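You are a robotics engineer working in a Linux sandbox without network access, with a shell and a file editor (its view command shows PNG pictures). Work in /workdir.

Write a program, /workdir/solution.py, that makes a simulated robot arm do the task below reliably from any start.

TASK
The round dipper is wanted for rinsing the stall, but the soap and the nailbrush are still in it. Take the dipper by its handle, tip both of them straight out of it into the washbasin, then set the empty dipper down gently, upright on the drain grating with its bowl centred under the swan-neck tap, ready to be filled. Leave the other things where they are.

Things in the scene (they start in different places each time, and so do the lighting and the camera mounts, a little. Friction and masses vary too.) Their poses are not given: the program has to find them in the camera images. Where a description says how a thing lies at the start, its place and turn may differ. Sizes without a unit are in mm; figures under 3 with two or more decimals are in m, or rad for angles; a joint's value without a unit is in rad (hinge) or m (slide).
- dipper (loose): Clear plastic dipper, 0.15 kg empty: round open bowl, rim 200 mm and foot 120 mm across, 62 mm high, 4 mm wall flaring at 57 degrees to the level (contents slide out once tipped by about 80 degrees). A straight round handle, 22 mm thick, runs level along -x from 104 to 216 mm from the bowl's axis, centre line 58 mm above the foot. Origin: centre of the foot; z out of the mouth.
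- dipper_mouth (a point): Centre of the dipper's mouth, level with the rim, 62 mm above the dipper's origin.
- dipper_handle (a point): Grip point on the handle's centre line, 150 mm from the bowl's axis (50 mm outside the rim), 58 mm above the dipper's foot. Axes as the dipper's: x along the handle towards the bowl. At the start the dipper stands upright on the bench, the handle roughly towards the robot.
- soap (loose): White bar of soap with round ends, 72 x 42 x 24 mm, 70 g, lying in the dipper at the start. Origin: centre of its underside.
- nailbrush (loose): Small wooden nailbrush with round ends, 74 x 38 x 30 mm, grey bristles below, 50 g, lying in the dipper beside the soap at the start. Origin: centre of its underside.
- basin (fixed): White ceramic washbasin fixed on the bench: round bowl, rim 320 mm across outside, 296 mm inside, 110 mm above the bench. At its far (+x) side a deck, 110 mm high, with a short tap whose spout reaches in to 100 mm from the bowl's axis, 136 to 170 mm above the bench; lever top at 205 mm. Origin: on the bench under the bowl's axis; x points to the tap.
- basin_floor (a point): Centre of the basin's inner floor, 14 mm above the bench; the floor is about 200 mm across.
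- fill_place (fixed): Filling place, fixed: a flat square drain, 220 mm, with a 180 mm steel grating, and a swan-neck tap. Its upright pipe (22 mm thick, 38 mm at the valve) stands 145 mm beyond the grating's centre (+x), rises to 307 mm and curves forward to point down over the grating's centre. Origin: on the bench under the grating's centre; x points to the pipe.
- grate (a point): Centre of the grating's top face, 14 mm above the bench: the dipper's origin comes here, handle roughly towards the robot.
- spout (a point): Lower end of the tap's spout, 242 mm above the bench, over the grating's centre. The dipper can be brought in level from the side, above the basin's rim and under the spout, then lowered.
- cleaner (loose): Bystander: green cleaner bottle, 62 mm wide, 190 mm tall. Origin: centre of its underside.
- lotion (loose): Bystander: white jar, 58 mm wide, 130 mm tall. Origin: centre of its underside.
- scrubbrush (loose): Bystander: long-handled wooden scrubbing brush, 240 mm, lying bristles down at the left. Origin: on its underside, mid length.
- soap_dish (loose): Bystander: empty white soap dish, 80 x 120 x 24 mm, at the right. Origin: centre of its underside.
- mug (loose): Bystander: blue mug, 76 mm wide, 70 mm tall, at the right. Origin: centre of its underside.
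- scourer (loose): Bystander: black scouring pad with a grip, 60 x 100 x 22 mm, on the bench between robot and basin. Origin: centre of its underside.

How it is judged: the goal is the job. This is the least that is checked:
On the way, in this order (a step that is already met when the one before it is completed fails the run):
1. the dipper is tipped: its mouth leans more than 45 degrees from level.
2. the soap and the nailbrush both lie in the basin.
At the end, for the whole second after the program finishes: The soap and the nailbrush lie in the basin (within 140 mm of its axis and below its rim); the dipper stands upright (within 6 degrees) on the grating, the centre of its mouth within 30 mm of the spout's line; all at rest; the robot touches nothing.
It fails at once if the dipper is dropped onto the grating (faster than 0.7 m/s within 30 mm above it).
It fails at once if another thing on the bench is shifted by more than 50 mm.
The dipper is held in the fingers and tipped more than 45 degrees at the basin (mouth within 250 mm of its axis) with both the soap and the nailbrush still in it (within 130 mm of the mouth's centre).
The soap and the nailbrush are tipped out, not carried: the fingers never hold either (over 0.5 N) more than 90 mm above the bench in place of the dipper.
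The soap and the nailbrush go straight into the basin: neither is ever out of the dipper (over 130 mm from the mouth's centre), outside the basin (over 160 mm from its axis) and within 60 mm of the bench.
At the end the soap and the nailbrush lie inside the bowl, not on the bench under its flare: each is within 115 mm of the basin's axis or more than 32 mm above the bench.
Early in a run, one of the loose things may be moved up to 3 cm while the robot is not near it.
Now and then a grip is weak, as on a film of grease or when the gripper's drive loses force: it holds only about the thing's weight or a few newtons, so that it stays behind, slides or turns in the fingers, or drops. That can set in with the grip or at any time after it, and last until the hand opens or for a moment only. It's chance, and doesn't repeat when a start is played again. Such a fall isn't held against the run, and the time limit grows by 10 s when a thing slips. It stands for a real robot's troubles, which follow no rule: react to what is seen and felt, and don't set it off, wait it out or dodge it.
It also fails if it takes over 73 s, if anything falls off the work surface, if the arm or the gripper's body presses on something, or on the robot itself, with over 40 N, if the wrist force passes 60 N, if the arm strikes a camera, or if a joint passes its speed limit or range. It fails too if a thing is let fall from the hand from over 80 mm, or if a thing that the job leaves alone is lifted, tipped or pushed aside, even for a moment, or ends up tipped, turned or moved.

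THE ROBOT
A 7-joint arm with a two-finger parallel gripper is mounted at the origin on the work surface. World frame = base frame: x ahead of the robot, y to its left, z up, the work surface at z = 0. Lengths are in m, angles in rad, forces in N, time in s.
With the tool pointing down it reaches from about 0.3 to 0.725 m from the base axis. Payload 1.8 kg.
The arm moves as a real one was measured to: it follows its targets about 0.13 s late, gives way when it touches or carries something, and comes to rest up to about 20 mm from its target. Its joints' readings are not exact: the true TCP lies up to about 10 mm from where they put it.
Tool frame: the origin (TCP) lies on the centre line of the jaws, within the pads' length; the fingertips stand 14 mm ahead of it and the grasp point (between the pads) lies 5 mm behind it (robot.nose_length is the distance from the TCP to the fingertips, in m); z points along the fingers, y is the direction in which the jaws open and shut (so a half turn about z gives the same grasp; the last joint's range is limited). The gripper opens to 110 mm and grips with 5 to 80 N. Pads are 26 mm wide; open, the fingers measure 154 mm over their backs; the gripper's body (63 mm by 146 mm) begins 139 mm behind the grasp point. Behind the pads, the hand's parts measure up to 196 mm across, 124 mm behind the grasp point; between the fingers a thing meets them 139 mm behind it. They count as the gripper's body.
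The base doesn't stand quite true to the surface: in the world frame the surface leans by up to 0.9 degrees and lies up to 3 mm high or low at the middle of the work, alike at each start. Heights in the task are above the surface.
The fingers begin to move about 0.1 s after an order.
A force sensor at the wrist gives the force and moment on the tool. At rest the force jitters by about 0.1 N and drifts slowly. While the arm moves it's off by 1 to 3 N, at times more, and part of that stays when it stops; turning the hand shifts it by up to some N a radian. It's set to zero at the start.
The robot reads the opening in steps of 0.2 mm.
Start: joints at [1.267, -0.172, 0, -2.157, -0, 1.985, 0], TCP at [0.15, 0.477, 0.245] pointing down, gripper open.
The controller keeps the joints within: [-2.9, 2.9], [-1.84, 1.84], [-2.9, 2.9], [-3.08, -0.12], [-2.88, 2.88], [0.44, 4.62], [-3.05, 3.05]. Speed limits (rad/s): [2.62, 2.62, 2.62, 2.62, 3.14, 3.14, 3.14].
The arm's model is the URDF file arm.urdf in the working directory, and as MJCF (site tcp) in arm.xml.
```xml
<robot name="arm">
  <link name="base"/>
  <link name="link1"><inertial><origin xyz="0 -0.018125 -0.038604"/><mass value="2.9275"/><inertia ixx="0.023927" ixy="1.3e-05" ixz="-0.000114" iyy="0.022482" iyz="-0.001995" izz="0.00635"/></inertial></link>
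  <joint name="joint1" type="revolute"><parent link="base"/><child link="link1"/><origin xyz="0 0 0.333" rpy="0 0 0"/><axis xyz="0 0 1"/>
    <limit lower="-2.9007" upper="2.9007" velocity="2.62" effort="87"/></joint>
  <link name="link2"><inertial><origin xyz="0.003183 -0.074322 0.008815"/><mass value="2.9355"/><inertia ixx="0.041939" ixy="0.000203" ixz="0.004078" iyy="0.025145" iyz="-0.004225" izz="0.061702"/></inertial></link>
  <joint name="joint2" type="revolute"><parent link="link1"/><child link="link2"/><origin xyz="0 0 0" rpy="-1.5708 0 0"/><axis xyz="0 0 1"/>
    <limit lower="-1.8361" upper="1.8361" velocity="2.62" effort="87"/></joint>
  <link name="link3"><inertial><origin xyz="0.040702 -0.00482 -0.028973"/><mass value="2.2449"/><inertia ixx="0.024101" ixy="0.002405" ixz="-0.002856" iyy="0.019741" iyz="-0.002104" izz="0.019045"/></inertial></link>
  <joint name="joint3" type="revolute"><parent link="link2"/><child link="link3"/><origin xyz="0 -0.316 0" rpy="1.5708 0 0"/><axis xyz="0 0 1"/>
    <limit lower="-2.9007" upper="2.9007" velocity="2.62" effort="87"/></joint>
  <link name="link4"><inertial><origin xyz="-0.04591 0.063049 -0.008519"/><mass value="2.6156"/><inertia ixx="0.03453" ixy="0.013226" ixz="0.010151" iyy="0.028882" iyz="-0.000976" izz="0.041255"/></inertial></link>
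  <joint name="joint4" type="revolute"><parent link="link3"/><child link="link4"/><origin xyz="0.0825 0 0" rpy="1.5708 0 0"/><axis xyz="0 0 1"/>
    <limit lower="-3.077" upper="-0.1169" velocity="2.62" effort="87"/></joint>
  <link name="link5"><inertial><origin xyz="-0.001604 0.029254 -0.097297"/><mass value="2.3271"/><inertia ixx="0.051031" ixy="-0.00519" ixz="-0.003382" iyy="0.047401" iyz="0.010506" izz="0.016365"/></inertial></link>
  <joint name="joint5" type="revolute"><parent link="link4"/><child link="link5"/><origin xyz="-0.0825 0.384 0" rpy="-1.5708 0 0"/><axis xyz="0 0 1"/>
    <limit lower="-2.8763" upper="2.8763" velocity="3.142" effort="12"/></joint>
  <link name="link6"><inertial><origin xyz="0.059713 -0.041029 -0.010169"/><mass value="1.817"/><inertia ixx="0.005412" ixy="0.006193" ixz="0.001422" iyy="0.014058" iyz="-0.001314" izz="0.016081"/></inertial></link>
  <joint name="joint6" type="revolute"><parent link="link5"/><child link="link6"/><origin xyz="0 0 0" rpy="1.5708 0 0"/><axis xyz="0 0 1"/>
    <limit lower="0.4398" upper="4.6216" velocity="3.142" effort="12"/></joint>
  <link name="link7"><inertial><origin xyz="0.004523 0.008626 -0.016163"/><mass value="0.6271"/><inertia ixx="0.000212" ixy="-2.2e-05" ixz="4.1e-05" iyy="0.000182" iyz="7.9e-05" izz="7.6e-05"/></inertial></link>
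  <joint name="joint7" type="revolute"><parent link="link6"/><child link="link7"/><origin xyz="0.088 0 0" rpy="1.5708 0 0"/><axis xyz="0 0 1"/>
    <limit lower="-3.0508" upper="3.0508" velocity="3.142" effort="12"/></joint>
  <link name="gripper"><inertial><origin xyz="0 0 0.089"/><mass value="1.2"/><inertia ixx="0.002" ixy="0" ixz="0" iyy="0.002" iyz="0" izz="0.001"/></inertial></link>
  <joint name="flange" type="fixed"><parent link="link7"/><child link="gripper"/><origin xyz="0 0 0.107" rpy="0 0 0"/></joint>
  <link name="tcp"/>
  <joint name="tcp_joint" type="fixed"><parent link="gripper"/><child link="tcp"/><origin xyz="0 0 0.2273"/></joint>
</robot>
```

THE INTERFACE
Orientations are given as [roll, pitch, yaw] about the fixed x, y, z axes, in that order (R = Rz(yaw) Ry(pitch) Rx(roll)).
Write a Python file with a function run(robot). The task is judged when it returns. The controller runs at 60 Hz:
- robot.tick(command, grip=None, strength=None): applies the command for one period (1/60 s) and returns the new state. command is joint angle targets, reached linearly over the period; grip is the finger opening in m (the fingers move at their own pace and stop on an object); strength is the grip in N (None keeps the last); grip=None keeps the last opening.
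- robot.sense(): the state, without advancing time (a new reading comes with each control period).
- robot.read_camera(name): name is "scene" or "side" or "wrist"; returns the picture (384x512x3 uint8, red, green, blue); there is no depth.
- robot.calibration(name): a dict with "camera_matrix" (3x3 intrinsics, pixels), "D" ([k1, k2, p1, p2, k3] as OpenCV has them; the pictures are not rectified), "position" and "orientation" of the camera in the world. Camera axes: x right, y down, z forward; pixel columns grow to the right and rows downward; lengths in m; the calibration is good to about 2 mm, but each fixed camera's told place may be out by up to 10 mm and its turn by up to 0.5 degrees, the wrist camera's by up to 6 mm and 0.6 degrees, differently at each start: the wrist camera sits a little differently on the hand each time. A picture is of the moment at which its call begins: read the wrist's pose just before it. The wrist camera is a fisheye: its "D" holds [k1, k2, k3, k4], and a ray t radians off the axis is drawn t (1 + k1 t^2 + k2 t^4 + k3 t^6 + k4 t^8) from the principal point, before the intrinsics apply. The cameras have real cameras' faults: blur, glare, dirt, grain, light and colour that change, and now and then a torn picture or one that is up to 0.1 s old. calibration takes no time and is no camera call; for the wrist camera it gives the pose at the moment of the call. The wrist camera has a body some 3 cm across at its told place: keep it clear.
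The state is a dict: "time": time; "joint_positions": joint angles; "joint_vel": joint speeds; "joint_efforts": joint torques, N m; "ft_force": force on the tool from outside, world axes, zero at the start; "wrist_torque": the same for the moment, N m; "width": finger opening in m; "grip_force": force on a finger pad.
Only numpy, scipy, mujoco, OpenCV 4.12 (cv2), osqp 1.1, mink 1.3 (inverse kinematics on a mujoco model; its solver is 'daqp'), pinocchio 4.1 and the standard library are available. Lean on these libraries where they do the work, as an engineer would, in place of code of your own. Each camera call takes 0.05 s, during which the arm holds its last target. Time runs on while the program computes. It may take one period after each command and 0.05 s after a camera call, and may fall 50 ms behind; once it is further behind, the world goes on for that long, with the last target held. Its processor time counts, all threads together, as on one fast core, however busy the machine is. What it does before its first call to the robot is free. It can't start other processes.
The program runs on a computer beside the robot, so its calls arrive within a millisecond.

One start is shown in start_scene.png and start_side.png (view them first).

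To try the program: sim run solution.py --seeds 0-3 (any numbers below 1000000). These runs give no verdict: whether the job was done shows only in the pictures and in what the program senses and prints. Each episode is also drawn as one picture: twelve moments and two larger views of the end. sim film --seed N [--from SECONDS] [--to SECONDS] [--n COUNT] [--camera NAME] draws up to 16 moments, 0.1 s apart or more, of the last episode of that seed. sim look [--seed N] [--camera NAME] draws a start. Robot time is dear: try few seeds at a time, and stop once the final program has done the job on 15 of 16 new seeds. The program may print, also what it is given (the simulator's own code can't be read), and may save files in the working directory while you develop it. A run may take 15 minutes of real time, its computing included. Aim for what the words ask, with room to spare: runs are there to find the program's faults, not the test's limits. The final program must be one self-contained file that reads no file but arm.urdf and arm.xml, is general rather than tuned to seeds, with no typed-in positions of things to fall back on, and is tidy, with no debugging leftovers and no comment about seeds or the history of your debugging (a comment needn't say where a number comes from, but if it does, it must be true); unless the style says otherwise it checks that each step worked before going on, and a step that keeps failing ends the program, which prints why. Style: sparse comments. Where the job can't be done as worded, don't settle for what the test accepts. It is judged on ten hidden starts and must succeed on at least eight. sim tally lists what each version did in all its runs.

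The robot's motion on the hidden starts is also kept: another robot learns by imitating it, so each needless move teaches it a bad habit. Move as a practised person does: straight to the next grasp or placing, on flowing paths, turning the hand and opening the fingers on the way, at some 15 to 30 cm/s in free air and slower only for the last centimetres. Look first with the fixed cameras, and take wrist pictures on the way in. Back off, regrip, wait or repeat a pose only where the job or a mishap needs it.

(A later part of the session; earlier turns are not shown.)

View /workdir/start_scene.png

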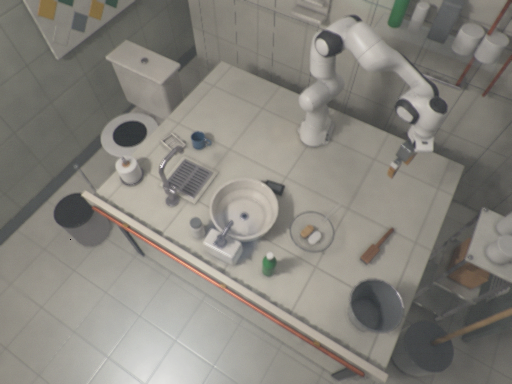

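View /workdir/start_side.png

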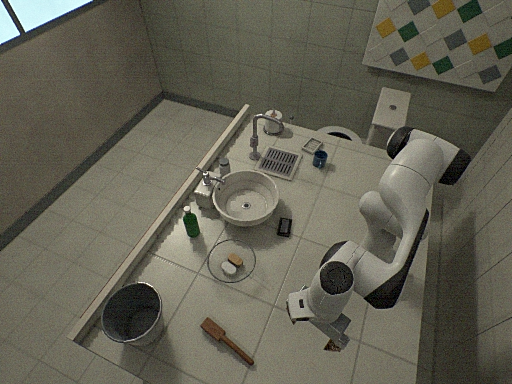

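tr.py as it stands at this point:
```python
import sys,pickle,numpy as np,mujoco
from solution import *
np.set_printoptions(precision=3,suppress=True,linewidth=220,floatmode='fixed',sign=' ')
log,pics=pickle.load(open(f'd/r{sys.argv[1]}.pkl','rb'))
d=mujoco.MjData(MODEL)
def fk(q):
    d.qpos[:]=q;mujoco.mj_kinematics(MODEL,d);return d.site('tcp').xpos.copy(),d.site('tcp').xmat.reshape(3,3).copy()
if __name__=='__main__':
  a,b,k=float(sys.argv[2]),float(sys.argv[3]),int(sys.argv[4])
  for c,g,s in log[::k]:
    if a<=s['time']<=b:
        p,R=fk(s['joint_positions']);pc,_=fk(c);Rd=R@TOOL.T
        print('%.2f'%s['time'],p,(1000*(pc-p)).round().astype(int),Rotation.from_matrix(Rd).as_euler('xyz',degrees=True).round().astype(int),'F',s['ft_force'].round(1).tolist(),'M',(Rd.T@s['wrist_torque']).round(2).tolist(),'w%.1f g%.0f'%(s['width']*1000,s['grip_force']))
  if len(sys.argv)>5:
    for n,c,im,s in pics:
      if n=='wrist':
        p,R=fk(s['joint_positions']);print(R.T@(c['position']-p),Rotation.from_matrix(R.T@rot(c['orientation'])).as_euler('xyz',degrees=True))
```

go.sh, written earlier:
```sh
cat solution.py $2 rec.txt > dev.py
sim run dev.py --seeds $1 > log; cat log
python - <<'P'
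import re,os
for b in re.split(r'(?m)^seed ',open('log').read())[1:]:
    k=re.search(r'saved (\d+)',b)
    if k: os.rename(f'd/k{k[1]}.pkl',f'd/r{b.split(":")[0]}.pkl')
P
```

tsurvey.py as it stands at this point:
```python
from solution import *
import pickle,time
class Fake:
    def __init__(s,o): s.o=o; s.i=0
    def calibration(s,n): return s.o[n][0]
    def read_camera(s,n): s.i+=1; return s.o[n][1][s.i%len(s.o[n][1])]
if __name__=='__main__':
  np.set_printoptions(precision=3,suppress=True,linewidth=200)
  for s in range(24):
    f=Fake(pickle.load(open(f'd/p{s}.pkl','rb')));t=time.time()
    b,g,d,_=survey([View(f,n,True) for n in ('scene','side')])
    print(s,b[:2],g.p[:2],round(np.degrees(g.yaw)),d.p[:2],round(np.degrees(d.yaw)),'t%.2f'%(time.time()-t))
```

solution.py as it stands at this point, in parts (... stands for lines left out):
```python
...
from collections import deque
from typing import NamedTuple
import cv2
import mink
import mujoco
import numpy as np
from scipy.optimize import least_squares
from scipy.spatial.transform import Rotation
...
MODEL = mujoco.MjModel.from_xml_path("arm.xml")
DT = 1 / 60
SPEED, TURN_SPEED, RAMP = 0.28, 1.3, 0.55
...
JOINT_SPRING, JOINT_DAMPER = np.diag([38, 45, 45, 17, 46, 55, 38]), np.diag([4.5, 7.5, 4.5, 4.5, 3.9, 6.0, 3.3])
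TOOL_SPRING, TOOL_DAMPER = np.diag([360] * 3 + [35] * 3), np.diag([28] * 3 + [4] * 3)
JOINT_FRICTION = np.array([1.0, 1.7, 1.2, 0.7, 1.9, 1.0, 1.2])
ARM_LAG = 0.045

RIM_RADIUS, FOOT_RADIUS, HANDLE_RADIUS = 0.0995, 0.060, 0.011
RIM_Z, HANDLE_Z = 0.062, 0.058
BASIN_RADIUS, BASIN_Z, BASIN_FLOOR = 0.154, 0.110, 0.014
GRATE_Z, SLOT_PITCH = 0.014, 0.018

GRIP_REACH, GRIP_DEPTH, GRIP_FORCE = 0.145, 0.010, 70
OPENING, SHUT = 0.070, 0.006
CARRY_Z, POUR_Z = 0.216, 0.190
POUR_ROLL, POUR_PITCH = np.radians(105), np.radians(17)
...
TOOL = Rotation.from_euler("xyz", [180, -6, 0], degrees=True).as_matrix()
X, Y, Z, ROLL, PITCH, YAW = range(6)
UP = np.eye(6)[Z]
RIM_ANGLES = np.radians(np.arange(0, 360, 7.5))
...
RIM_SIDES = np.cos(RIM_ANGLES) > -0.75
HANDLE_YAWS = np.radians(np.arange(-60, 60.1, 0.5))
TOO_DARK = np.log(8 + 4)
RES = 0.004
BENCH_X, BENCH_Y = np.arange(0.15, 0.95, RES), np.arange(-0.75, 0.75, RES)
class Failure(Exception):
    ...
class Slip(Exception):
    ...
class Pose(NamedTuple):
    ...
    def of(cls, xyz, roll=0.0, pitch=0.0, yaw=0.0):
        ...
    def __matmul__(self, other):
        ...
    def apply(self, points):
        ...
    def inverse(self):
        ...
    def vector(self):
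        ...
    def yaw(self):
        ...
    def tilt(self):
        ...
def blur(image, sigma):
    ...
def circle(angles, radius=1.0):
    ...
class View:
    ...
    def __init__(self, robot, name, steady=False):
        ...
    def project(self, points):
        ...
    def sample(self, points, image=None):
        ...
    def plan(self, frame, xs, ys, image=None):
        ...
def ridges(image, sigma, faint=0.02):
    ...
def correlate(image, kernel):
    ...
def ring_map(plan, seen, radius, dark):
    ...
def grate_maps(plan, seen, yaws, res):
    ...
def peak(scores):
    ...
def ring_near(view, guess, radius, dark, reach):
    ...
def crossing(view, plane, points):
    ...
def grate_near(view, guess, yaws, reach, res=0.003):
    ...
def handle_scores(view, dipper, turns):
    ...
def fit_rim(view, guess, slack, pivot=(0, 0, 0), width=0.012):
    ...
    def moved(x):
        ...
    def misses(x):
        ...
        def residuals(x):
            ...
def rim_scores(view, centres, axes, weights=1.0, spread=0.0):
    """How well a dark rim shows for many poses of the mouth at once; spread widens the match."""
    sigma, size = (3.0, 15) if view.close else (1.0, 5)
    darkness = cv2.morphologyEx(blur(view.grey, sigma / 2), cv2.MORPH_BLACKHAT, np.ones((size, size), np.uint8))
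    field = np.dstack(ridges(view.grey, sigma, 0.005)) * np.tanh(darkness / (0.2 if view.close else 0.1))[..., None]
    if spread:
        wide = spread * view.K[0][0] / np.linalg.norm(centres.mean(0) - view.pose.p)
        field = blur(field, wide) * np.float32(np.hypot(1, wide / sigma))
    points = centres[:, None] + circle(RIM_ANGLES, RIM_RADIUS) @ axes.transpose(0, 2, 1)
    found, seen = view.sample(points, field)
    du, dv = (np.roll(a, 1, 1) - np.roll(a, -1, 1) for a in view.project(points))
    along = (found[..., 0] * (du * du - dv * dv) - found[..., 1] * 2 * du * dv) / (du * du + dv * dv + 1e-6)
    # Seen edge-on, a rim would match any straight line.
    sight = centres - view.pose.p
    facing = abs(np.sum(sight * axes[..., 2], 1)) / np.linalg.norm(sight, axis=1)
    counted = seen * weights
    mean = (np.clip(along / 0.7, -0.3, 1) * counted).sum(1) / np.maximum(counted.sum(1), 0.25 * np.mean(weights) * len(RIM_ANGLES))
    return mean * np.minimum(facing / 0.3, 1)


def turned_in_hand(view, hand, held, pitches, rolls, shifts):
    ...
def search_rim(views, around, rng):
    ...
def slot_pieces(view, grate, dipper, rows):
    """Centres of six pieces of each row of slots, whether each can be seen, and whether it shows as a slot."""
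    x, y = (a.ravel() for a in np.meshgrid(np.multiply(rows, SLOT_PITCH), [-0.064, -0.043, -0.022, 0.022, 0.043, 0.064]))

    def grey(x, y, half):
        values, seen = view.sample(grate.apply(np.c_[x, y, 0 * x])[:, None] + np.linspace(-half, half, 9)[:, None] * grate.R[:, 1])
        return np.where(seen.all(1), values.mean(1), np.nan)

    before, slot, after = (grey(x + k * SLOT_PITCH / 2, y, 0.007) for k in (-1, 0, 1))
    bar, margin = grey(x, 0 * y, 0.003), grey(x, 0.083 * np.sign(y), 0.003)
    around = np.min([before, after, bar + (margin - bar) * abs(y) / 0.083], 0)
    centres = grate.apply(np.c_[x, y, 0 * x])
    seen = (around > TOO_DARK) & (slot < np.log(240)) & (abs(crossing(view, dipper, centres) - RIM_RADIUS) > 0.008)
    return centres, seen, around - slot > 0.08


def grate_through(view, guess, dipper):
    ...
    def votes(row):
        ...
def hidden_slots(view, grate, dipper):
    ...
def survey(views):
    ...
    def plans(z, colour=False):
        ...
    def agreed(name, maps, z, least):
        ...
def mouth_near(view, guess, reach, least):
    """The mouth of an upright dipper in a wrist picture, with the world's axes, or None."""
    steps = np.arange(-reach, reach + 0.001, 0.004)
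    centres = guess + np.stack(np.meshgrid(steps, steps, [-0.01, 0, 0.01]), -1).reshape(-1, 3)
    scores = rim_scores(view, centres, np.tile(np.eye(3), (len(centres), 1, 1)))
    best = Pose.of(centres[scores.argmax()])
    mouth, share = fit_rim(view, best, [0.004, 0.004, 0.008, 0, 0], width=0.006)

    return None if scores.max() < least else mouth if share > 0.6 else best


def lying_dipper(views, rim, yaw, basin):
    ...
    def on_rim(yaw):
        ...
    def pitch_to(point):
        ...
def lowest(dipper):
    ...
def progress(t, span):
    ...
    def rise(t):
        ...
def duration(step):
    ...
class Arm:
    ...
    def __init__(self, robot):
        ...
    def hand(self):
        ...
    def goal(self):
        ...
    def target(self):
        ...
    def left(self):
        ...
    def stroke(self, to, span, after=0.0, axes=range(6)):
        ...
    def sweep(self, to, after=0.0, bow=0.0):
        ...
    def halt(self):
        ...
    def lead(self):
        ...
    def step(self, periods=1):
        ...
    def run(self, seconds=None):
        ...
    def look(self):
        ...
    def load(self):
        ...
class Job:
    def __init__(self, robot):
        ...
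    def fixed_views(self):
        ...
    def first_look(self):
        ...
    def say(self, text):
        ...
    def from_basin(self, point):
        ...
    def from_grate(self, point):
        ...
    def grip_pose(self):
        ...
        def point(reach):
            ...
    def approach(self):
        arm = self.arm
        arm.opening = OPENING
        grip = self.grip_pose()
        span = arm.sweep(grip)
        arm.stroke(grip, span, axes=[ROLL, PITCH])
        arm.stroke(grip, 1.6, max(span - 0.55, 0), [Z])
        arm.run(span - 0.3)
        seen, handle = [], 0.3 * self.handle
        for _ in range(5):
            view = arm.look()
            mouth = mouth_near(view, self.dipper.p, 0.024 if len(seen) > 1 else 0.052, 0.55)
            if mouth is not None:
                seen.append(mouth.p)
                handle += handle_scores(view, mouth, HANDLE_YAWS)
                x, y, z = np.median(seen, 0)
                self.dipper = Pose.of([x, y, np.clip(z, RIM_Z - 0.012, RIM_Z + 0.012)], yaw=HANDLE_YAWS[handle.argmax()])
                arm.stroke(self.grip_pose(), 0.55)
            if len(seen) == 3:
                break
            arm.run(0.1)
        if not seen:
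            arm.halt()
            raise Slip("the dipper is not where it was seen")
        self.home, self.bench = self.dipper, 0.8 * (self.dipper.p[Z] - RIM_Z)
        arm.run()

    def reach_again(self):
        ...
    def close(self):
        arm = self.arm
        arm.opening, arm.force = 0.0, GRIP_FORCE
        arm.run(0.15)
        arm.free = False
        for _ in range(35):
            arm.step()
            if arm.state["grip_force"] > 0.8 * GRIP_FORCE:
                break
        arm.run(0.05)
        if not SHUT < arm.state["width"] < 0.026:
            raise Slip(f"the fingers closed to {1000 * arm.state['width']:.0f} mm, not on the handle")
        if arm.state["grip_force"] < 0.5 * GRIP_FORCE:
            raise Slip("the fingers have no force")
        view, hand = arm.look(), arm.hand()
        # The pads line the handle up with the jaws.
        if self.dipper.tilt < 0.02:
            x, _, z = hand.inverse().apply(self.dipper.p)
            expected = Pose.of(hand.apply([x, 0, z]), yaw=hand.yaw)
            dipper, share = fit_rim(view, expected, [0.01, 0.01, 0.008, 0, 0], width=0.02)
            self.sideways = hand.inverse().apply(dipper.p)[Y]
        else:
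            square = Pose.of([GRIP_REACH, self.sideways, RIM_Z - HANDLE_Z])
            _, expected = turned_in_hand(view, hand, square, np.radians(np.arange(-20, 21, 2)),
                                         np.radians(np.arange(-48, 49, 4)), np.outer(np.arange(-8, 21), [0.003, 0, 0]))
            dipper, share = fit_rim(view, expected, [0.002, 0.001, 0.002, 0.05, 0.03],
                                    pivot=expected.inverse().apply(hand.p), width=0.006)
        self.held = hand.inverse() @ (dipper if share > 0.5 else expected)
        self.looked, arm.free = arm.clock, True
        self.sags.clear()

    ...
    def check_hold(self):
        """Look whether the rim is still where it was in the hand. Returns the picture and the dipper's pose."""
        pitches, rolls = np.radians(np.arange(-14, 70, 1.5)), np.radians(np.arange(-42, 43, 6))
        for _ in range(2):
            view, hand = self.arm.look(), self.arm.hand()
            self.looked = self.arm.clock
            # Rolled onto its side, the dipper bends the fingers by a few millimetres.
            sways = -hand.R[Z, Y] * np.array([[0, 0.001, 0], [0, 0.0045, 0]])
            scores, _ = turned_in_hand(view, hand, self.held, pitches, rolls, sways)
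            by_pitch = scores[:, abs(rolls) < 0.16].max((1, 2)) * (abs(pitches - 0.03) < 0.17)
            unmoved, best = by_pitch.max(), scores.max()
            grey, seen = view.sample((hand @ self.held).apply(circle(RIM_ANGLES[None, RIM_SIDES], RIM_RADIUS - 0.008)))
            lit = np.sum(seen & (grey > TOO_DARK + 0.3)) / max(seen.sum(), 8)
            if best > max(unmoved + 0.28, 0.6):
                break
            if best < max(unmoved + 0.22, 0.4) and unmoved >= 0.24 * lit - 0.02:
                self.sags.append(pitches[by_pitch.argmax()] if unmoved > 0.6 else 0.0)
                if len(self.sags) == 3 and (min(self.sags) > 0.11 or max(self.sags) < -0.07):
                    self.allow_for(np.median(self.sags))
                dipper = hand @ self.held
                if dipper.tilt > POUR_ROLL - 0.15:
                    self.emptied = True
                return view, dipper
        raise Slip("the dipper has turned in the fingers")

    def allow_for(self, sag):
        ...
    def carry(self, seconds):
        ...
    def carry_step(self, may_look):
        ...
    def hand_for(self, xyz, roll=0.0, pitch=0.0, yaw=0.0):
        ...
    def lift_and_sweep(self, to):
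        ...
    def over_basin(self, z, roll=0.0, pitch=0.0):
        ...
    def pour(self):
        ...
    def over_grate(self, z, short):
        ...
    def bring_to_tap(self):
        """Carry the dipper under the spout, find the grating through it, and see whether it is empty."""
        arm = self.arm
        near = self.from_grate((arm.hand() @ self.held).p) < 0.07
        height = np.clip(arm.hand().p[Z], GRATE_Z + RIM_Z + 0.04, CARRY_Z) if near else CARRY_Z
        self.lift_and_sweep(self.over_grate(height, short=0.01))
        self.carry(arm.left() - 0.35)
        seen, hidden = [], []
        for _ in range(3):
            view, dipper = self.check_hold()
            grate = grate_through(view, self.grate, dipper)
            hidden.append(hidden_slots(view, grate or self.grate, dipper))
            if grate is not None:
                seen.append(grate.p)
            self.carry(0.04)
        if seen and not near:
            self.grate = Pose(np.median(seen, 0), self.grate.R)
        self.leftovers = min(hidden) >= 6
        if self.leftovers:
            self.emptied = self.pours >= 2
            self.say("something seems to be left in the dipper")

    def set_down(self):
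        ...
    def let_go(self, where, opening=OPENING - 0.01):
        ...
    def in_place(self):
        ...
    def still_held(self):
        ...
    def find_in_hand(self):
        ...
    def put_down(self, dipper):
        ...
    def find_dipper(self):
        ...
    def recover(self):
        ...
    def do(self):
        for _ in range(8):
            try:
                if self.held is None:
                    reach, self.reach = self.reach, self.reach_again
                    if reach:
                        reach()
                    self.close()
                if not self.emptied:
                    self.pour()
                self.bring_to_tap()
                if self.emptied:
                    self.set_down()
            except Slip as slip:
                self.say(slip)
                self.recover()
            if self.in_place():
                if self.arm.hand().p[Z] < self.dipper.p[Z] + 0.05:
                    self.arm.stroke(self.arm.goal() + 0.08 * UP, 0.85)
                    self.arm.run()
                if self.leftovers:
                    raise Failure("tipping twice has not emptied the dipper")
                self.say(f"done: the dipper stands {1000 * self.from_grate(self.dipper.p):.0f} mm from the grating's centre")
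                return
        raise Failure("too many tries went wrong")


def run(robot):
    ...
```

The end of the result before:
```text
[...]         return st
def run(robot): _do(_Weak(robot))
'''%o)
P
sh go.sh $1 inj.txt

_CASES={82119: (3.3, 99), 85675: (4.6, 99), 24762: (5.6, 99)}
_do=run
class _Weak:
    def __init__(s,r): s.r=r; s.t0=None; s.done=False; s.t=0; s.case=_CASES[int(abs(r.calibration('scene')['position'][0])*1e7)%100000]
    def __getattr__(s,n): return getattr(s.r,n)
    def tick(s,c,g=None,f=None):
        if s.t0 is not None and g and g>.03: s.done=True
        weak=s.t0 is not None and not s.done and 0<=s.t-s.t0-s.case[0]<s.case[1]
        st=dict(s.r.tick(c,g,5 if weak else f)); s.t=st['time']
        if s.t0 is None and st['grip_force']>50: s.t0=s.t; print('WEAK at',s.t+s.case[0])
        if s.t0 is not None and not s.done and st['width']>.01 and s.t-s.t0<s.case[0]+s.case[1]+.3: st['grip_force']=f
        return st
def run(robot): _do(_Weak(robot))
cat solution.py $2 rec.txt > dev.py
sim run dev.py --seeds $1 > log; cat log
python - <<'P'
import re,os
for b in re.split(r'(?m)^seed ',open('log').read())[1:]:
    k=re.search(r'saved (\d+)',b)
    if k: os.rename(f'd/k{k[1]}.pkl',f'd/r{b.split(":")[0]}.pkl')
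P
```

```bash
cd /workdir && python - <<'P'
s=open('solution.py').read()
def rep(a,b):
    global s
    assert s.count(a)==1,a
    s=s.replace(a,b)
rep("BASIN_RADIUS, BASIN_Z, BASIN_FLOOR = 0.154, 0.110, 0.014","BASIN_RADIUS, BASIN_Z = 0.154, 0.110")
rep("""    mean = (np.clip(along / 0.7, -0.3, 1) * counted).sum(1) / np.maximum(counted.sum(1), 0.25 * np.mean(weights) * len(RIM_ANGLES))
""","""    quarter = 0.25 * np.mean(weights) * len(RIM_ANGLES)
    mean = (np.clip(along / 0.7, -0.3, 1) * counted).sum(1) / np.maximum(counted.sum(1), quarter)
""")
rep("""    x, y = (a.ravel() for a in np.meshgrid(np.multiply(rows, SLOT_PITCH), [-0.064, -0.043, -0.022, 0.022, 0.043, 0.064]))
""","""    across = [-0.064, -0.043, -0.022, 0.022, 0.043, 0.064]
    x, y = (a.ravel() for a in np.meshgrid(np.multiply(rows, SLOT_PITCH), across))
""")
rep("""        values, seen = view.sample(grate.apply(np.c_[x, y, 0 * x])[:, None] + np.linspace(-half, half, 9)[:, None] * grate.R[:, 1])
""","""        along = np.linspace(-half, half, 9)[:, None] * grate.R[:, 1]
        values, seen = view.sample(grate.apply(np.c_[x, y, 0 * x])[:, None] + along)
""")
rep("width=0.006)\n\n    return None","width=0.006)\n    return None")
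rep("""                self.dipper = Pose.of([x, y, np.clip(z, RIM_Z - 0.012, RIM_Z + 0.012)], yaw=HANDLE_YAWS[handle.argmax()])
""","""                z = np.clip(z, RIM_Z - 0.012, RIM_Z + 0.012)
                self.dipper = Pose.of([x, y, z], yaw=HANDLE_YAWS[handle.argmax()])
""")
rep("""                self.say(f"done: the dipper stands {1000 * self.from_grate(self.dipper.p):.0f} mm from the grating's centre")
""","""                off = 1000 * self.from_grate(self.dipper.p)
                self.say(f"done: the dipper stands {off:.0f} mm from the grating's centre")
""")
rep("# Rolled onto its side, the dipper bends the fingers by a few millimetres.","# Rolled onto its side, the dipper sags sideways by a few millimetres.")
rep("""            self.sideways = hand.inverse().apply(dipper.p)[Y]
""","""            self.sideways = hand.inverse().apply(dipper.p)[Y] if share > 0.5 else 0.0
""")
open('solution.py','w').write(s)
import re,collections
for i,l in enumerate(s.split('\n')):
    if len(l)>120: print(i+1,len(l))
c=collections.Counter(re.findall(r'[A-Za-z_]\w*',s))
for n in re.findall(r'def (\w+)',s)+re.findall(r'\b[A-Z][A-Z_]+\b',s)+re.findall(r'self\.(\w+)',s):
    if c[n]==1: print('once',n)
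P
cat > drop.sh <<'E'
python - "$2" <<'P'
import sys,pickle
c=eval(sys.argv[1]);o={int(abs(pickle.load(open(f'd/p{s}.pkl','rb'))['scene'][0]['position'][0])*1e7)%100000:v for s,v in c.items()}
open('drop.txt','w').write('''
_CASES=%r
_do=run
class _Drop:
    def __init__(s,r): s.r=r; s.t0=None; s.t=0; s.case=_CASES[int(abs(r.calibration('scene')['position'][0])*1e7)%%100000]
    def __getattr__(s,n): return getattr(s.r,n)
    def tick(s,c,g=None,f=None):
        op=s.t0 is not None and 0<=s.t-s.t0-s.case[0]<s.case[1]
        st=dict(s.r.tick(c,.04 if op else g,f)); s.t=st['time']
        if s.t0 is None and st['grip_force']>50: s.t0=s.t; print('DROP at',s.t+s.case[0])
        return st
def run(robot):
    d=_Drop(robot)
    if d.case[1]==0:
        global POUR_ROLL
        POUR_ROLL=np.radians(40); op=Job.pour
        def pour(self):
            global POUR_ROLL
            op(self); POUR_ROLL=np.radians(105)
        Job.pour=pour
    _do(d)
'''%o)
P
sh go.sh $1 drop.txt
E
sh drop.sh 10-12 "{10:(0.35,0.35),11:(0,0),12:(8.4,0.35)}"
```

```text
once __matmul__
once INTER_LINEAR
once BORDER_REPLICATE
once BORDER_CONSTANT
once MORPH_BLACKHAT
seed 10: ran (22.82 s, 0.23 s of it while the program computed)
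  peaks (forces smoothed over 0.04 s; joint_speed as a share of its limit): {'wrist_N': 5.67, 'joint_speed': 0.52}
  printed:
    DROP at 5.5916999999999994
      5.7 s  the fingers have lost their force
     11.4 s  the dipper has turned in the fingers
     12.0 s  the dipper has turned in the fingers
     12.4 s  allowing for a sag of 16 degrees in the fingers
     15.5 s  allowing for a sag of -6 degrees in the fingers
     21.5 s  done: the dipper stands 6 mm from the grating's centre
    saved 14824
seed 11: ran (15.37 s, 0.18 s of it while the program computed)
  peaks (forces smoothed over 0.04 s; joint_speed as a share of its limit): {'wrist_N': 4.76, 'joint_speed': 0.35}
  printed:
    DROP at 3.6667
     14.0 s  done: the dipper stands 4 mm from the grating's centre
    saved 23895
seed 12: ran (17.12 s, 0.19 s of it while the program computed)
  peaks (forces smoothed over 0.04 s; joint_speed as a share of its limit): {'wrist_N': 4.92, 'joint_speed': 0.49}
  printed:
    DROP at 13.475000000000001
     13.6 s  the fingers have lost their force
     15.8 s  done: the dipper stands 3 mm from the grating's centre
    saved 41285
seed 10 drawn, picture: /workdir/pics/film_61_10.png
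seed 11 drawn, picture: /workdir/pics/film_61_11.png
seed 12 drawn, picture: /workdir/pics/film_61_12.png
3 run
```

View /workdir/pics/film_61_10.png

View /workdir/pics/film_61_11.png

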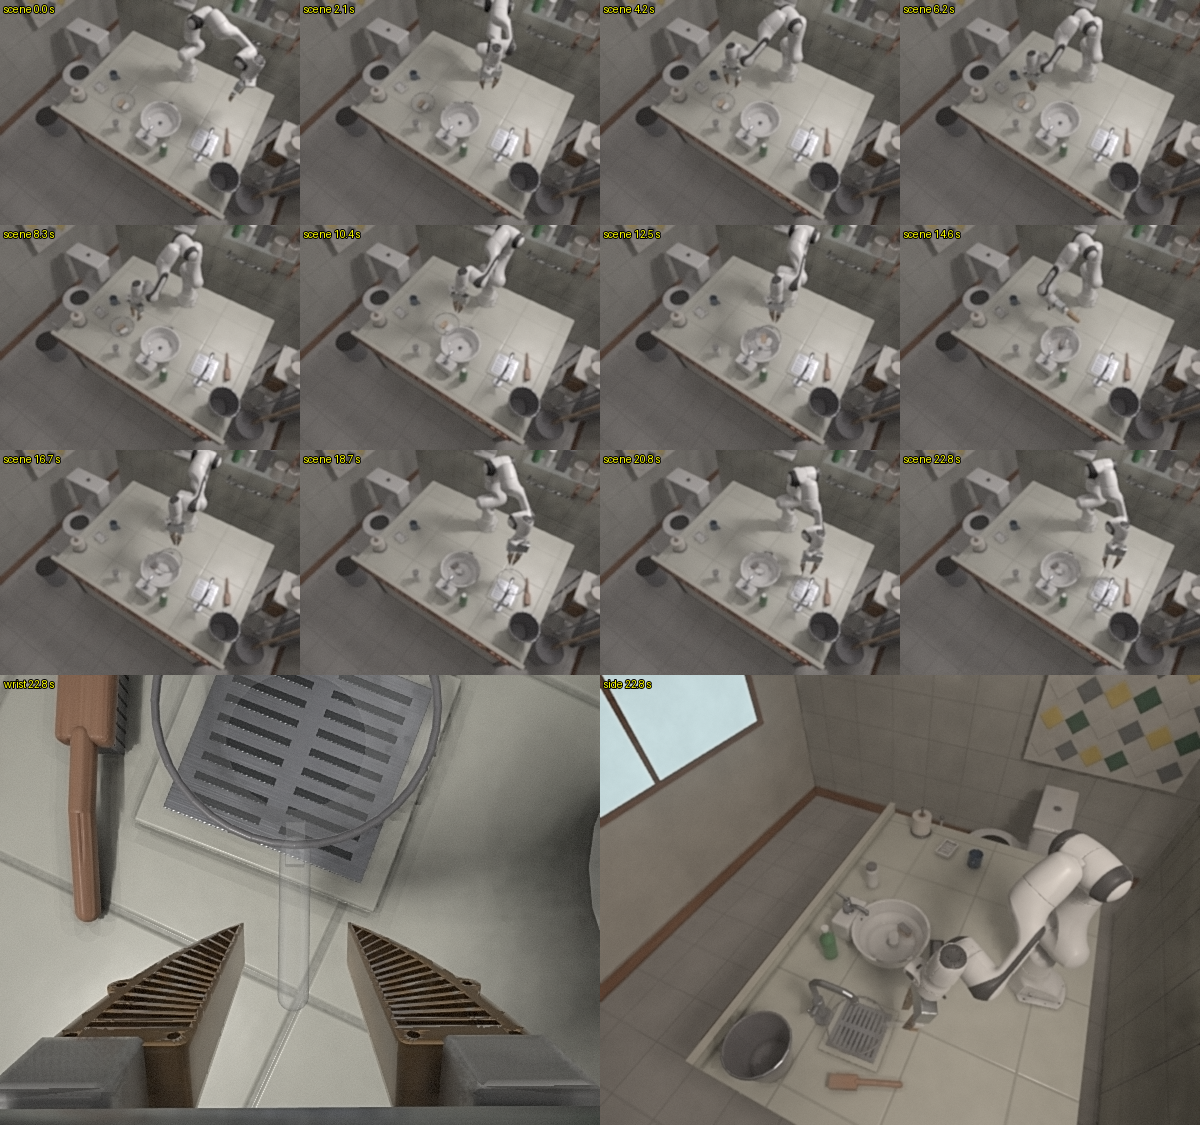

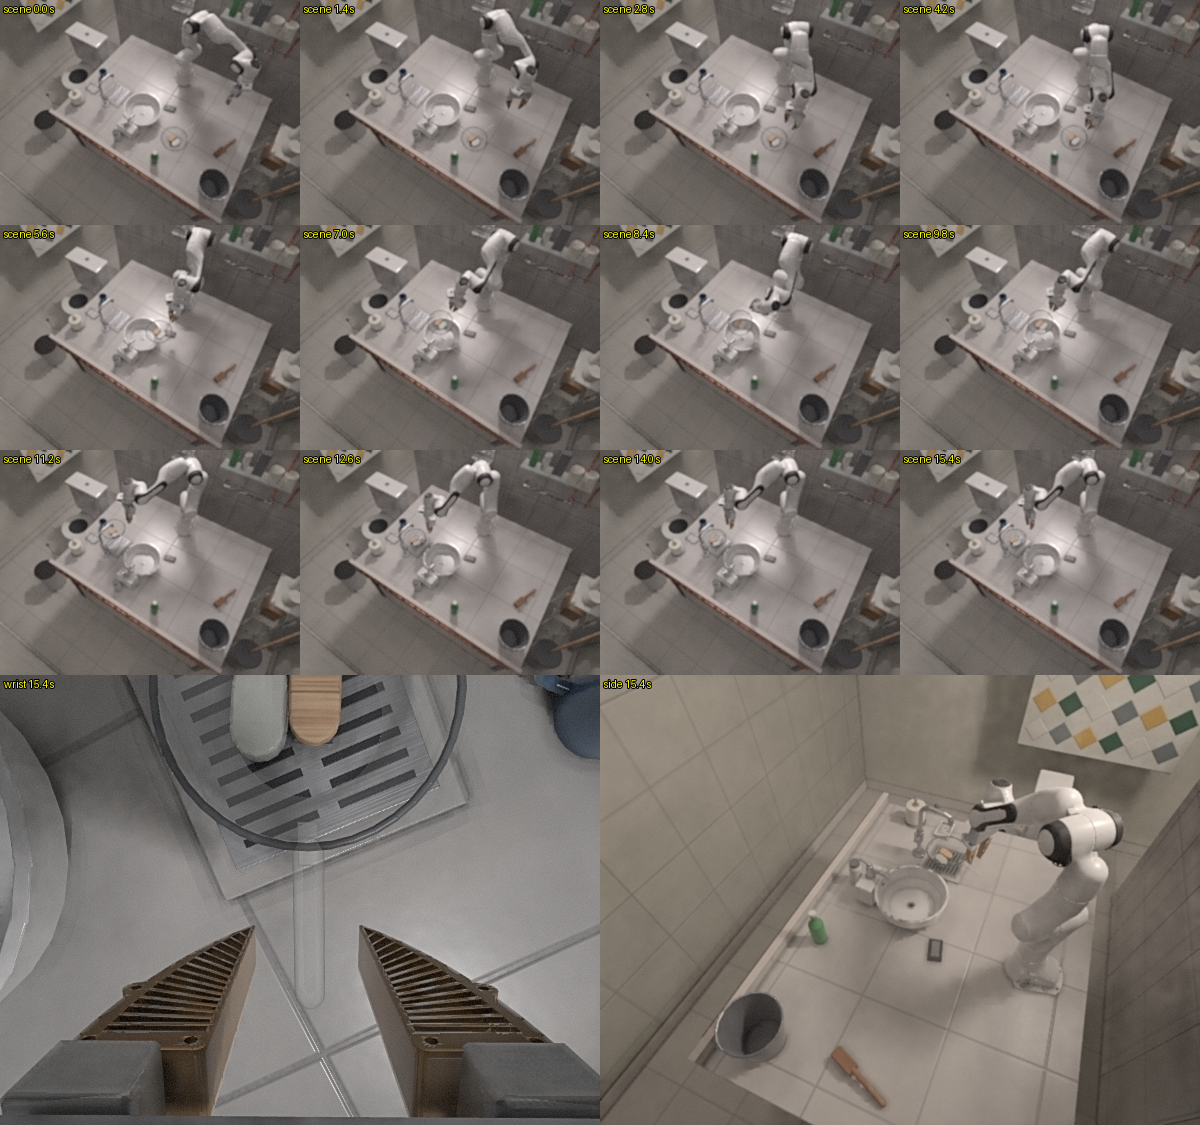

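```bash
cd /workdir && cat rec.txt showt.py; python - <<'P'
import pickle
r=pickle.load(open('d/r11.pkl','rb'))
print(type(r), r.keys() if isinstance(r,dict) else len(r))
P
```

```bash
cd /workdir && python showt.py 11:10.5,11.0,11.3,11.6,12.0,12.4; python tr.py 10 8.5 13 0.2
```

```text

_run = run
class _Rec:
    def __init__(s, r): s.r=r; s.log=[]; s.pics=[]; s.cal={}; s.st=None; s.nose_length=r.nose_length
    def tick(s,c,g=None,f=None):
        s.st=s.r.tick(c,g,f); s.log.append((np.array(c),g,s.st)); return s.st
    def sense(s): s.st=s.r.sense(); return s.st
    def calibration(s,n): s.cal[n]=s.r.calibration(n); return s.cal[n]
    def read_camera(s,n):
        st=s.r.sense(); im=s.r.read_camera(n); s.pics.append((n,s.cal[n],im,st)); return im
def run(robot):
    import pickle
    r=_Rec(robot)
    try: _run(r)
    finally:
        key=int(abs(r.cal['scene']['position'][0])*1e7)%100000
        pickle.dump((r.log,r.pics),open(f'd/k{key}.pkl','wb')); print('saved',key)
import sys,pickle,cv2,numpy as np
ims=[]
for a in sys.argv[1:]:
  s,idx=a.split(':')
  log,pics=pickle.load(open(f'd/r{s}.pkl','rb'))
  for t in idx.split(','):
    cam={'s':'side','c':'scene'}.get(t[-1],'wrist');t=float(t.rstrip('sc'))
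    n,c,im,st=min((p for p in pics if p[0]==cam),key=lambda p:abs(p[3]['time']-t))
    im=np.clip(im[:,:,::-1]*max(1,110/im.mean()),0,255).astype(np.uint8).copy();cv2.putText(im,f'{s} {st["time"]:.2f} w{st["width"]*1000:.1f}',(5,375),0,.7,(0,0,255),2);ims.append(im)
w=4
while len(ims)%w: ims.append(ims[0]*0)
cv2.imwrite('v.png',np.vstack([np.hstack(ims[i:i+w]) for i in range(0,len(ims),w)]))
<class 'tuple'> 2
```

```text
Traceback (most recent call last):
  File "/workdir/tr.py", line 9, in <module>
    a,b,k=float(sys.argv[2]),float(sys.argv[3]),int(sys.argv[4])
                                                ~~~^^^^^^^^^^^^^
ValueError: invalid literal for int() with base 10: '0.2'
```

View /workdir/v.png

```bash
cd /workdir && python tr.py 10 8.0 13 8; ls d | head -80
```

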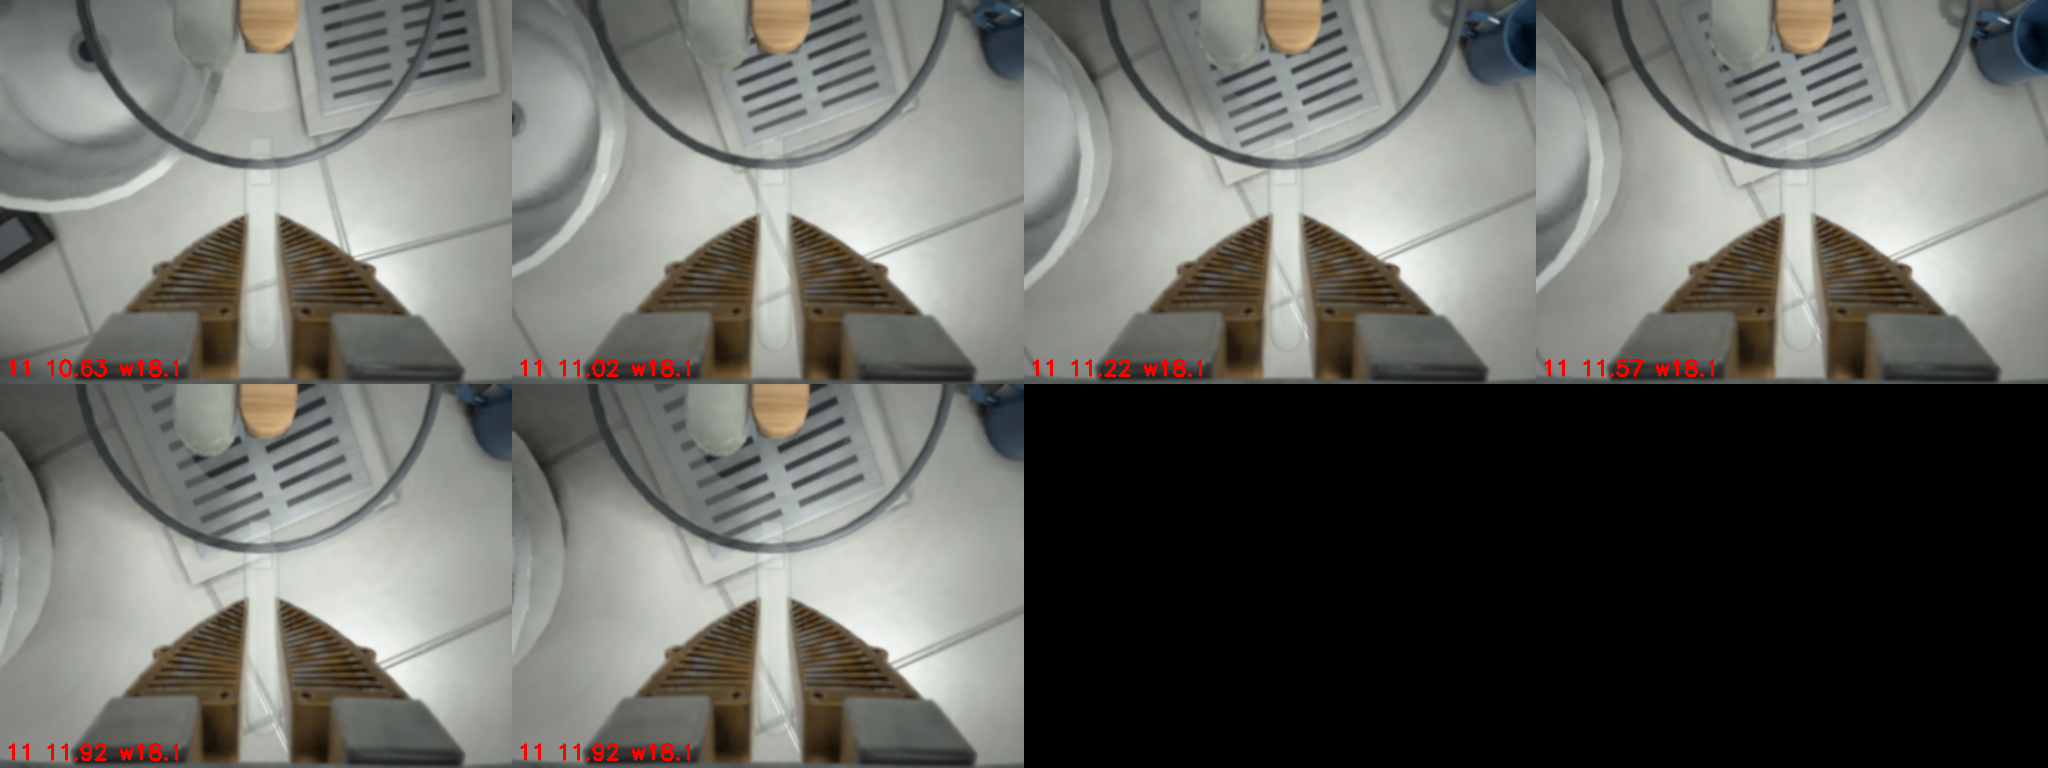

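```text
8.09 [ 0.437 -0.267  0.075] [  1  -2 -16] [  0   0 -17] F [1.3, 1.3, -0.0] M [0.03, 0.19, -0.0] w59.9 g0
8.22 [ 0.436 -0.267  0.059] [ 2 -1 -1] [  0   0 -17] F [0.3, 0.9, -0.8] M [0.04, 0.22, -0.0] w59.9 g0
8.36 [ 0.436 -0.267  0.053] [ 1  0  8] [  0   0 -17] F [1.3, 0.7, -0.6] M [0.01, 0.2, -0.0] w59.9 g0
8.49 [ 0.436 -0.267  0.053] [ 0  1  9] [  0   0 -17] F [1.4, 0.8, 0.0] M [0.04, 0.21, -0.0] w59.9 g0
8.62 [ 0.436 -0.267  0.053] [ 0  2  9] [  0   0 -17] F [1.1, 0.7, 0.1] M [0.04, 0.19, -0.0] w40.2 g0
8.76 [ 0.436 -0.267  0.053] [ 0  2  9] [  0   0 -17] F [1.2, 0.8, -0.1] M [0.05, 0.16, -0.02] w18.1 g70
8.94 [ 0.437 -0.268  0.054] [-2  4 21] [  0   0 -17] F [0.7, 1.0, -1.3] M [0.07, 0.34, 0.02] w18.1 g70
9.07 [ 0.437 -0.267  0.059] [-3  5 38] [  0   0 -17] F [1.8, 0.4, -3.5] M [0.0, 0.44, -0.0] w18.1 g70
9.26 [ 0.433 -0.264  0.084] [-1  2 56] [  0   1 -16] F [1.0, -0.1, -4.3] M [0.03, 0.67, 0.0] w18.1 g70
9.39 [ 0.433 -0.262  0.116] [  1   0  52] [  0   1 -16] F [0.4, -0.0, -2.7] M [0.02, 0.6, -0.0] w18.1 g70
9.57 [ 0.436 -0.262  0.165] [-3  7 40] [  0   0 -16] F [1.3, 0.2, -2.3] M [-0.06, 0.49, -0.02] w18.1 g70
9.71 [ 0.435 -0.256  0.192] [-17  26  23] [  0   0 -16] F [1.7, -1.3, -0.9] M [-0.23, 0.36, -0.06] w18.1 g70
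9.89 [ 0.426 -0.227  0.208] [-31  44   8] [  0   0 -13] F [2.0, -0.1, -1.7] M [-0.08, 0.5, -0.01] w18.1 g70
10.03 [ 0.412 -0.191  0.207] [-30  41   7] [  0   0 -11] F [1.3, 0.9, -3.5] M [-0.05, 0.53, -0.01] w18.1 g70
10.16 [ 0.395 -0.151  0.205] [-26  37  10] [ 0  0 -8] F [0.6, 1.2, -2.5] M [0.11, 0.64, 0.02] w18.1 g70
10.34 [ 0.374 -0.103  0.205] [-14  33  10] [ 0  1 -5] F [0.8, 0.5, -2.9] M [-0.03, 0.67, -0.01] w18.1 g70
10.47 [ 0.366 -0.069  0.206] [-3 33  9] [ 0  1 -2] F [0.7, -0.5, -2.6] M [0.01, 0.7, 0.0] w18.1 g70
10.66 [ 0.365 -0.021  0.207] [ 10  35   6] [-1  0  1] F [2.6, -0.7, -2.1] M [-0.11, 0.35, -0.02] w18.1 g70
10.79 [ 0.366  0.016  0.207] [ 16  40   6] [ 0  1  4] F [-0.0, 0.8, -1.7] M [0.04, 0.63, 0.01] w18.1 g70
10.97 [ 0.370  0.061  0.205] [ 16  17   9] [ 0  1  7] F [1.2, 3.7, -3.2] M [0.31, 0.54, 0.1] w18.1 g70
11.11 [ 0.373  0.078  0.205] [15 -4 13] [ 1  1  7] F [0.6, 3.1, -0.7] M [0.17, 0.11, 0.03] w17.4 g29
11.29 [ 0.374  0.083  0.207] [18 -7 11] [ 9  2  7] F [0.8, 2.1, -2.0] M [-0.22, 0.31, -0.04] w15.4 g70
11.53 [ 0.380  0.078  0.211] [-7 27 16] [ 21   3   8] F [1.9, -3.3, -2.5] M [-1.4, 0.27, -0.24] w15.4 g70
11.71 [ 0.376  0.091  0.208] [-1  2 10] [ 20   3   9] F [0.3, 2.0, -1.9] M [-0.84, 0.41, -0.15] w15.4 g70
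11.84 [ 0.374  0.094  0.207] [-4  4 14] [ 18   4  10] F [1.0, 0.5, -2.3] M [-1.02, 0.42, -0.18] w15.4 g70
12.03 [ 0.375  0.093  0.207] [  0   3  14] [ 11   2  10] F [2.0, -0.5, -2.3] M [-1.05, 0.41, -0.21] w15.4 g70
12.21 [ 0.373  0.095  0.211] [  8 -17   8] [ 6  1  8] F [-0.0, 3.6, -0.9] M [0.22, 0.63, 0.02] w15.4 g70
12.49 [ 0.376  0.081  0.211] [-1  7 10] [ 7  1  7] F [0.9, 0.0, -2.2] M [-0.43, 0.55, -0.1] w15.4 g70
12.62 [ 0.376  0.083  0.211] [-9  9 21] [ 7  1  8] F [1.9, -0.4, -3.1] M [-0.57, 0.48, -0.11] w15.4 g70
12.81 [ 0.372  0.089  0.222] [-2  2 28] [ 4 -1  9] F [2.1, 0.5, -2.7] M [-0.34, 0.67, -0.08] w15.4 g70
12.94 [ 0.371  0.091  0.237] [ 8 -9 18] [ 1 -4  9] F [0.6, 1.4, -1.9] M [-0.01, 0.87, -0.0] w15.4 g70
p0.pkl
p1.pkl
p10.pkl
p11.pkl
p12.pkl
p13.pkl
p14.pkl
p15.pkl
p16.pkl
p17.pkl
p18.pkl
p19.pkl
p2.pkl
p20.pkl
p21.pkl
p22.pkl
p23.pkl
p3.pkl
p4.pkl
p5.pkl
p6.pkl
p7.pkl
p8.pkl
p9.pkl
r0.pkl
r1.pkl
r10.pkl
r100.pkl
r101.pkl
r102.pkl
r103.pkl
r104.pkl
r105.pkl
r106.pkl
r107.pkl
r11.pkl
r12.pkl
r13.pkl
r14.pkl
r15.pkl
r16.pkl
r17.pkl
r18.pkl
r19.pkl
r2.pkl
r20.pkl
r21.pkl
r22.pkl
r23.pkl
r3.pkl
r4.pkl
r5.pkl
r6.pkl
r7.pkl
r8.pkl
r9.pkl
```

```bash
cd /workdir && cat > hs.py <<'P'
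import sys,pickle,numpy as np,cv2
from solution import *
class R:
    def __init__(s,p): s.p=p
    def calibration(s,n): return s.p[1]
    def read_camera(s,n): return s.p[2]
d=mujoco.MjData(MODEL)
def hand(st):
    d.qpos[:]=st['joint_positions'];mujoco.mj_kinematics(MODEL,d);Rm=d.site('tcp').xmat.reshape(3,3)
    return Pose(d.site('tcp').xpos-GRIP_DEPTH*Rm[:,2],Rm@TOOL.T)
ims=[]
for s in sys.argv[1:]:
    log,pics=pickle.load(open(f'd/r{s}.pkl','rb'))
    basin,grate,_,_=survey([View(R(pics[0]),pics[0][0]),View(R(pics[3]),pics[3][0])])
    out=[]
    for p in pics:
        if p[0]!='wrist' or p[3]['width']>.025: continue
        h=hand(p[3]);dp=h@Pose.of([.145,0,.004])
        if np.linalg.norm((dp.p-grate.p)[:2])>.06 or h.p[2]<.17: continue
        v=View(R(p),'wrist');dp,_=fit_rim(v,dp,[.01,.01,.008,.02,.02],width=.02)
        g=grate_through(v,grate,dp)
        c,seen,slot=slot_pieces(v,g or grate,dp,range(-4,5))
        behind=crossing(v,dp@Pose.of([0,0,.025-RIM_Z]),c)<FOOT_RADIUS
        out.append((g is not None,int((seen&behind).sum()),int((seen&behind&~slot).sum())))
        if s=='11':
            im=p[2][:,:,::-1].copy();u,w=v.project(c[None])
            for a,b,se,sl,be in zip(u[0],w[0],seen,slot,behind):
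                cv2.circle(im,(int(a),int(b)),3 if be else 1,(255,0,0) if not se else (0,255,0) if sl else (0,0,255),-1)
            ims.append(im)
    print(s,out)
if ims: cv2.imwrite('v.png',np.hstack(ims[:4]))
P
python hs.py 11 10 12 100 101 102 103 104 105 106 107 16 17 18 19 20 21 22 23
```

View /workdir/v.png

```text
11 [(True, 25, 5), (True, 27, 7), (True, 28, 12), (True, 27, 10)]
10 [(True, 25, 0), (True, 27, 0), (True, 23, 0), (True, 22, 0)]
12 [(True, 23, 0), (True, 24, 0), (True, 27, 0), (True, 27, 0)]
100 [(True, 24, 0), (True, 24, 0), (True, 26, 0), (True, 29, 0)]
101 [(True, 16, 0), (True, 19, 0), (True, 24, 0), (True, 22, 0)]
102 [(True, 20, 0), (True, 24, 0), (True, 30, 0), (True, 26, 0)]
103 [(True, 22, 0), (True, 24, 0), (True, 26, 0), (True, 26, 0)]
104 [(True, 24, 0), (True, 25, 0), (True, 28, 0), (True, 29, 0)]
105 [(True, 18, 0), (True, 24, 0), (True, 27, 0), (True, 25, 0)]
106 [(True, 23, 0), (True, 25, 0), (True, 30, 0), (True, 29, 0)]
107 [(True, 27, 0), (True, 26, 0), (True, 26, 0), (True, 27, 0), (True, 27, 0), (True, 26, 0), (True, 25, 0), (True, 25, 0)]
16 [(True, 23, 2), (True, 23, 2), (True, 18, 2)]
17 [(True, 24, 0), (True, 24, 0), (True, 25, 0), (True, 23, 0)]
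18 [(True, 18, 0), (True, 21, 0), (True, 20, 0), (True, 18, 0)]
19 [(True, 23, 0), (True, 27, 0), (True, 26, 0), (True, 26, 0)]
20 [(True, 14, 0), (True, 13, 0)]
21 [(True, 18, 0), (True, 10, 0), (True, 11, 0), (True, 16, 0)]
22 [(True, 12, 0), (True, 13, 0), (True, 14, 0), (True, 10, 0)]
23 [(True, 5, 0), (True, 9, 0), (True, 7, 0), (True, 6, 0)]
```

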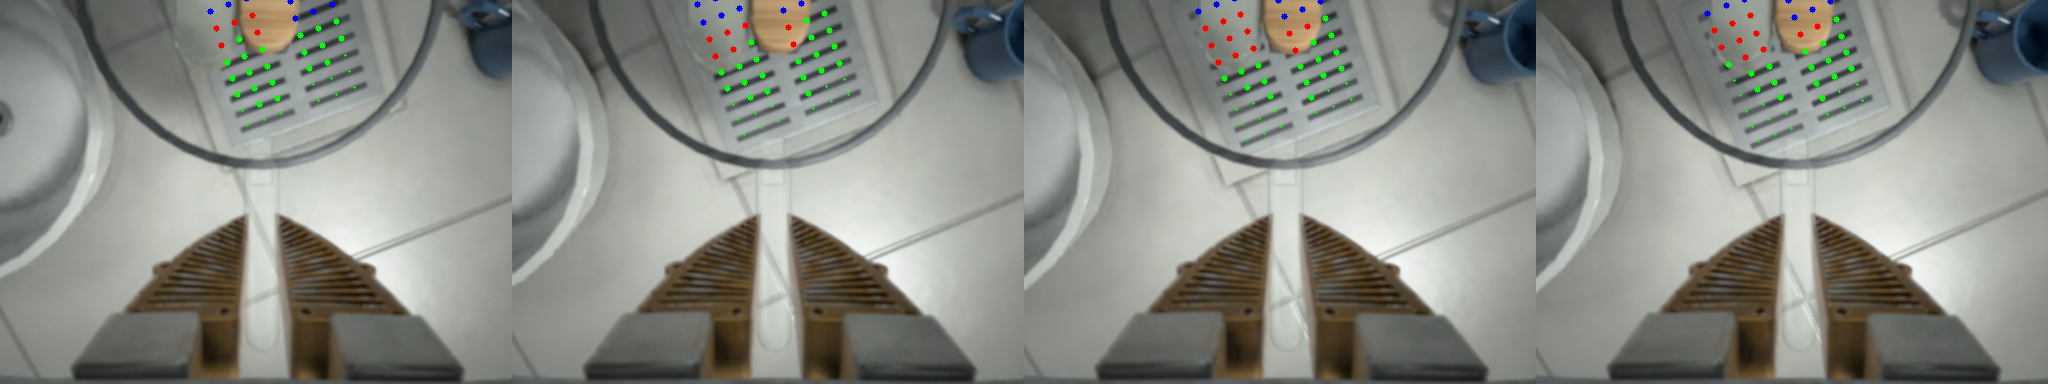

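```bash
cd /workdir && python - <<'P'
s=open('solution.py').read()
def rep(a,b):
    global s
    assert s.count(a)==1,a
    s=s.replace(a,b)
rep("""        seen, hidden = [], []
""","""        seen, blocked = [], 0
""")
rep("""            hidden.append(hidden_slots(view, grate or self.grate, dipper))
            if grate is not None:
                seen.append(grate.p)
""","""            if grate is not None:
                seen.append(grate.p)
                blocked += hidden_slots(view, grate, dipper) >= 3
""")
rep("self.leftovers = min(hidden) >= 6","self.leftovers = blocked >= 2")
open('solution.py','w').write(s)
P
sh drop.sh 11,13,14 "{11:(0,0),13:(2.7,0.35),14:(5.6,0.35)}"
```

```text
seed 11: ran (21.73 s, 0.18 s of it while the program computed)
  peaks (forces smoothed over 0.04 s; joint_speed as a share of its limit): {'wrist_N': 4.76, 'joint_speed': 0.57}
  printed:
    DROP at 3.6667
     11.3 s  something seems to be left in the dipper
     20.4 s  done: the dipper stands 5 mm from the grating's centre
    saved 23895
seed 13: ran (25.74 s, 0.82 s of it while the program computed)
  peaks (forces smoothed over 0.04 s; joint_speed as a share of its limit): {'wrist_N': 6.9, 'joint_speed': 0.53}
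  printed:
    DROP at 7.7083
      7.8 s  the fingers have lost their force
     12.1 s  allowing for a sag of 8 degrees in the fingers
     12.8 s  the dipper has turned in the fingers
     16.5 s  allowing for a sag of 7 degrees in the fingers
     19.0 s  allowing for a sag of -8 degrees in the fingers
     24.4 s  done: the dipper stands 18 mm from the grating's centre
    saved 6173
seed 14: ran (23.33 s, 1.38 s of it while the program computed)
  peaks (forces smoothed over 0.04 s; joint_speed as a share of its limit): {'wrist_N': 5.6, 'joint_speed': 1.0}
  printed:
    DROP at 8.825
      9.0 s  the fingers have lost their force
     14.3 s  the fingers closed to 0 mm, not on the handle
     22.0 s  done: the dipper stands 5 mm from the grating's centre
    saved 60216
seed 11 drawn, picture: /workdir/pics/film_64_11.png
seed 13 drawn, picture: /workdir/pics/film_64_13.png
seed 14 drawn, picture: /workdir/pics/film_64_14.png
3 run
```

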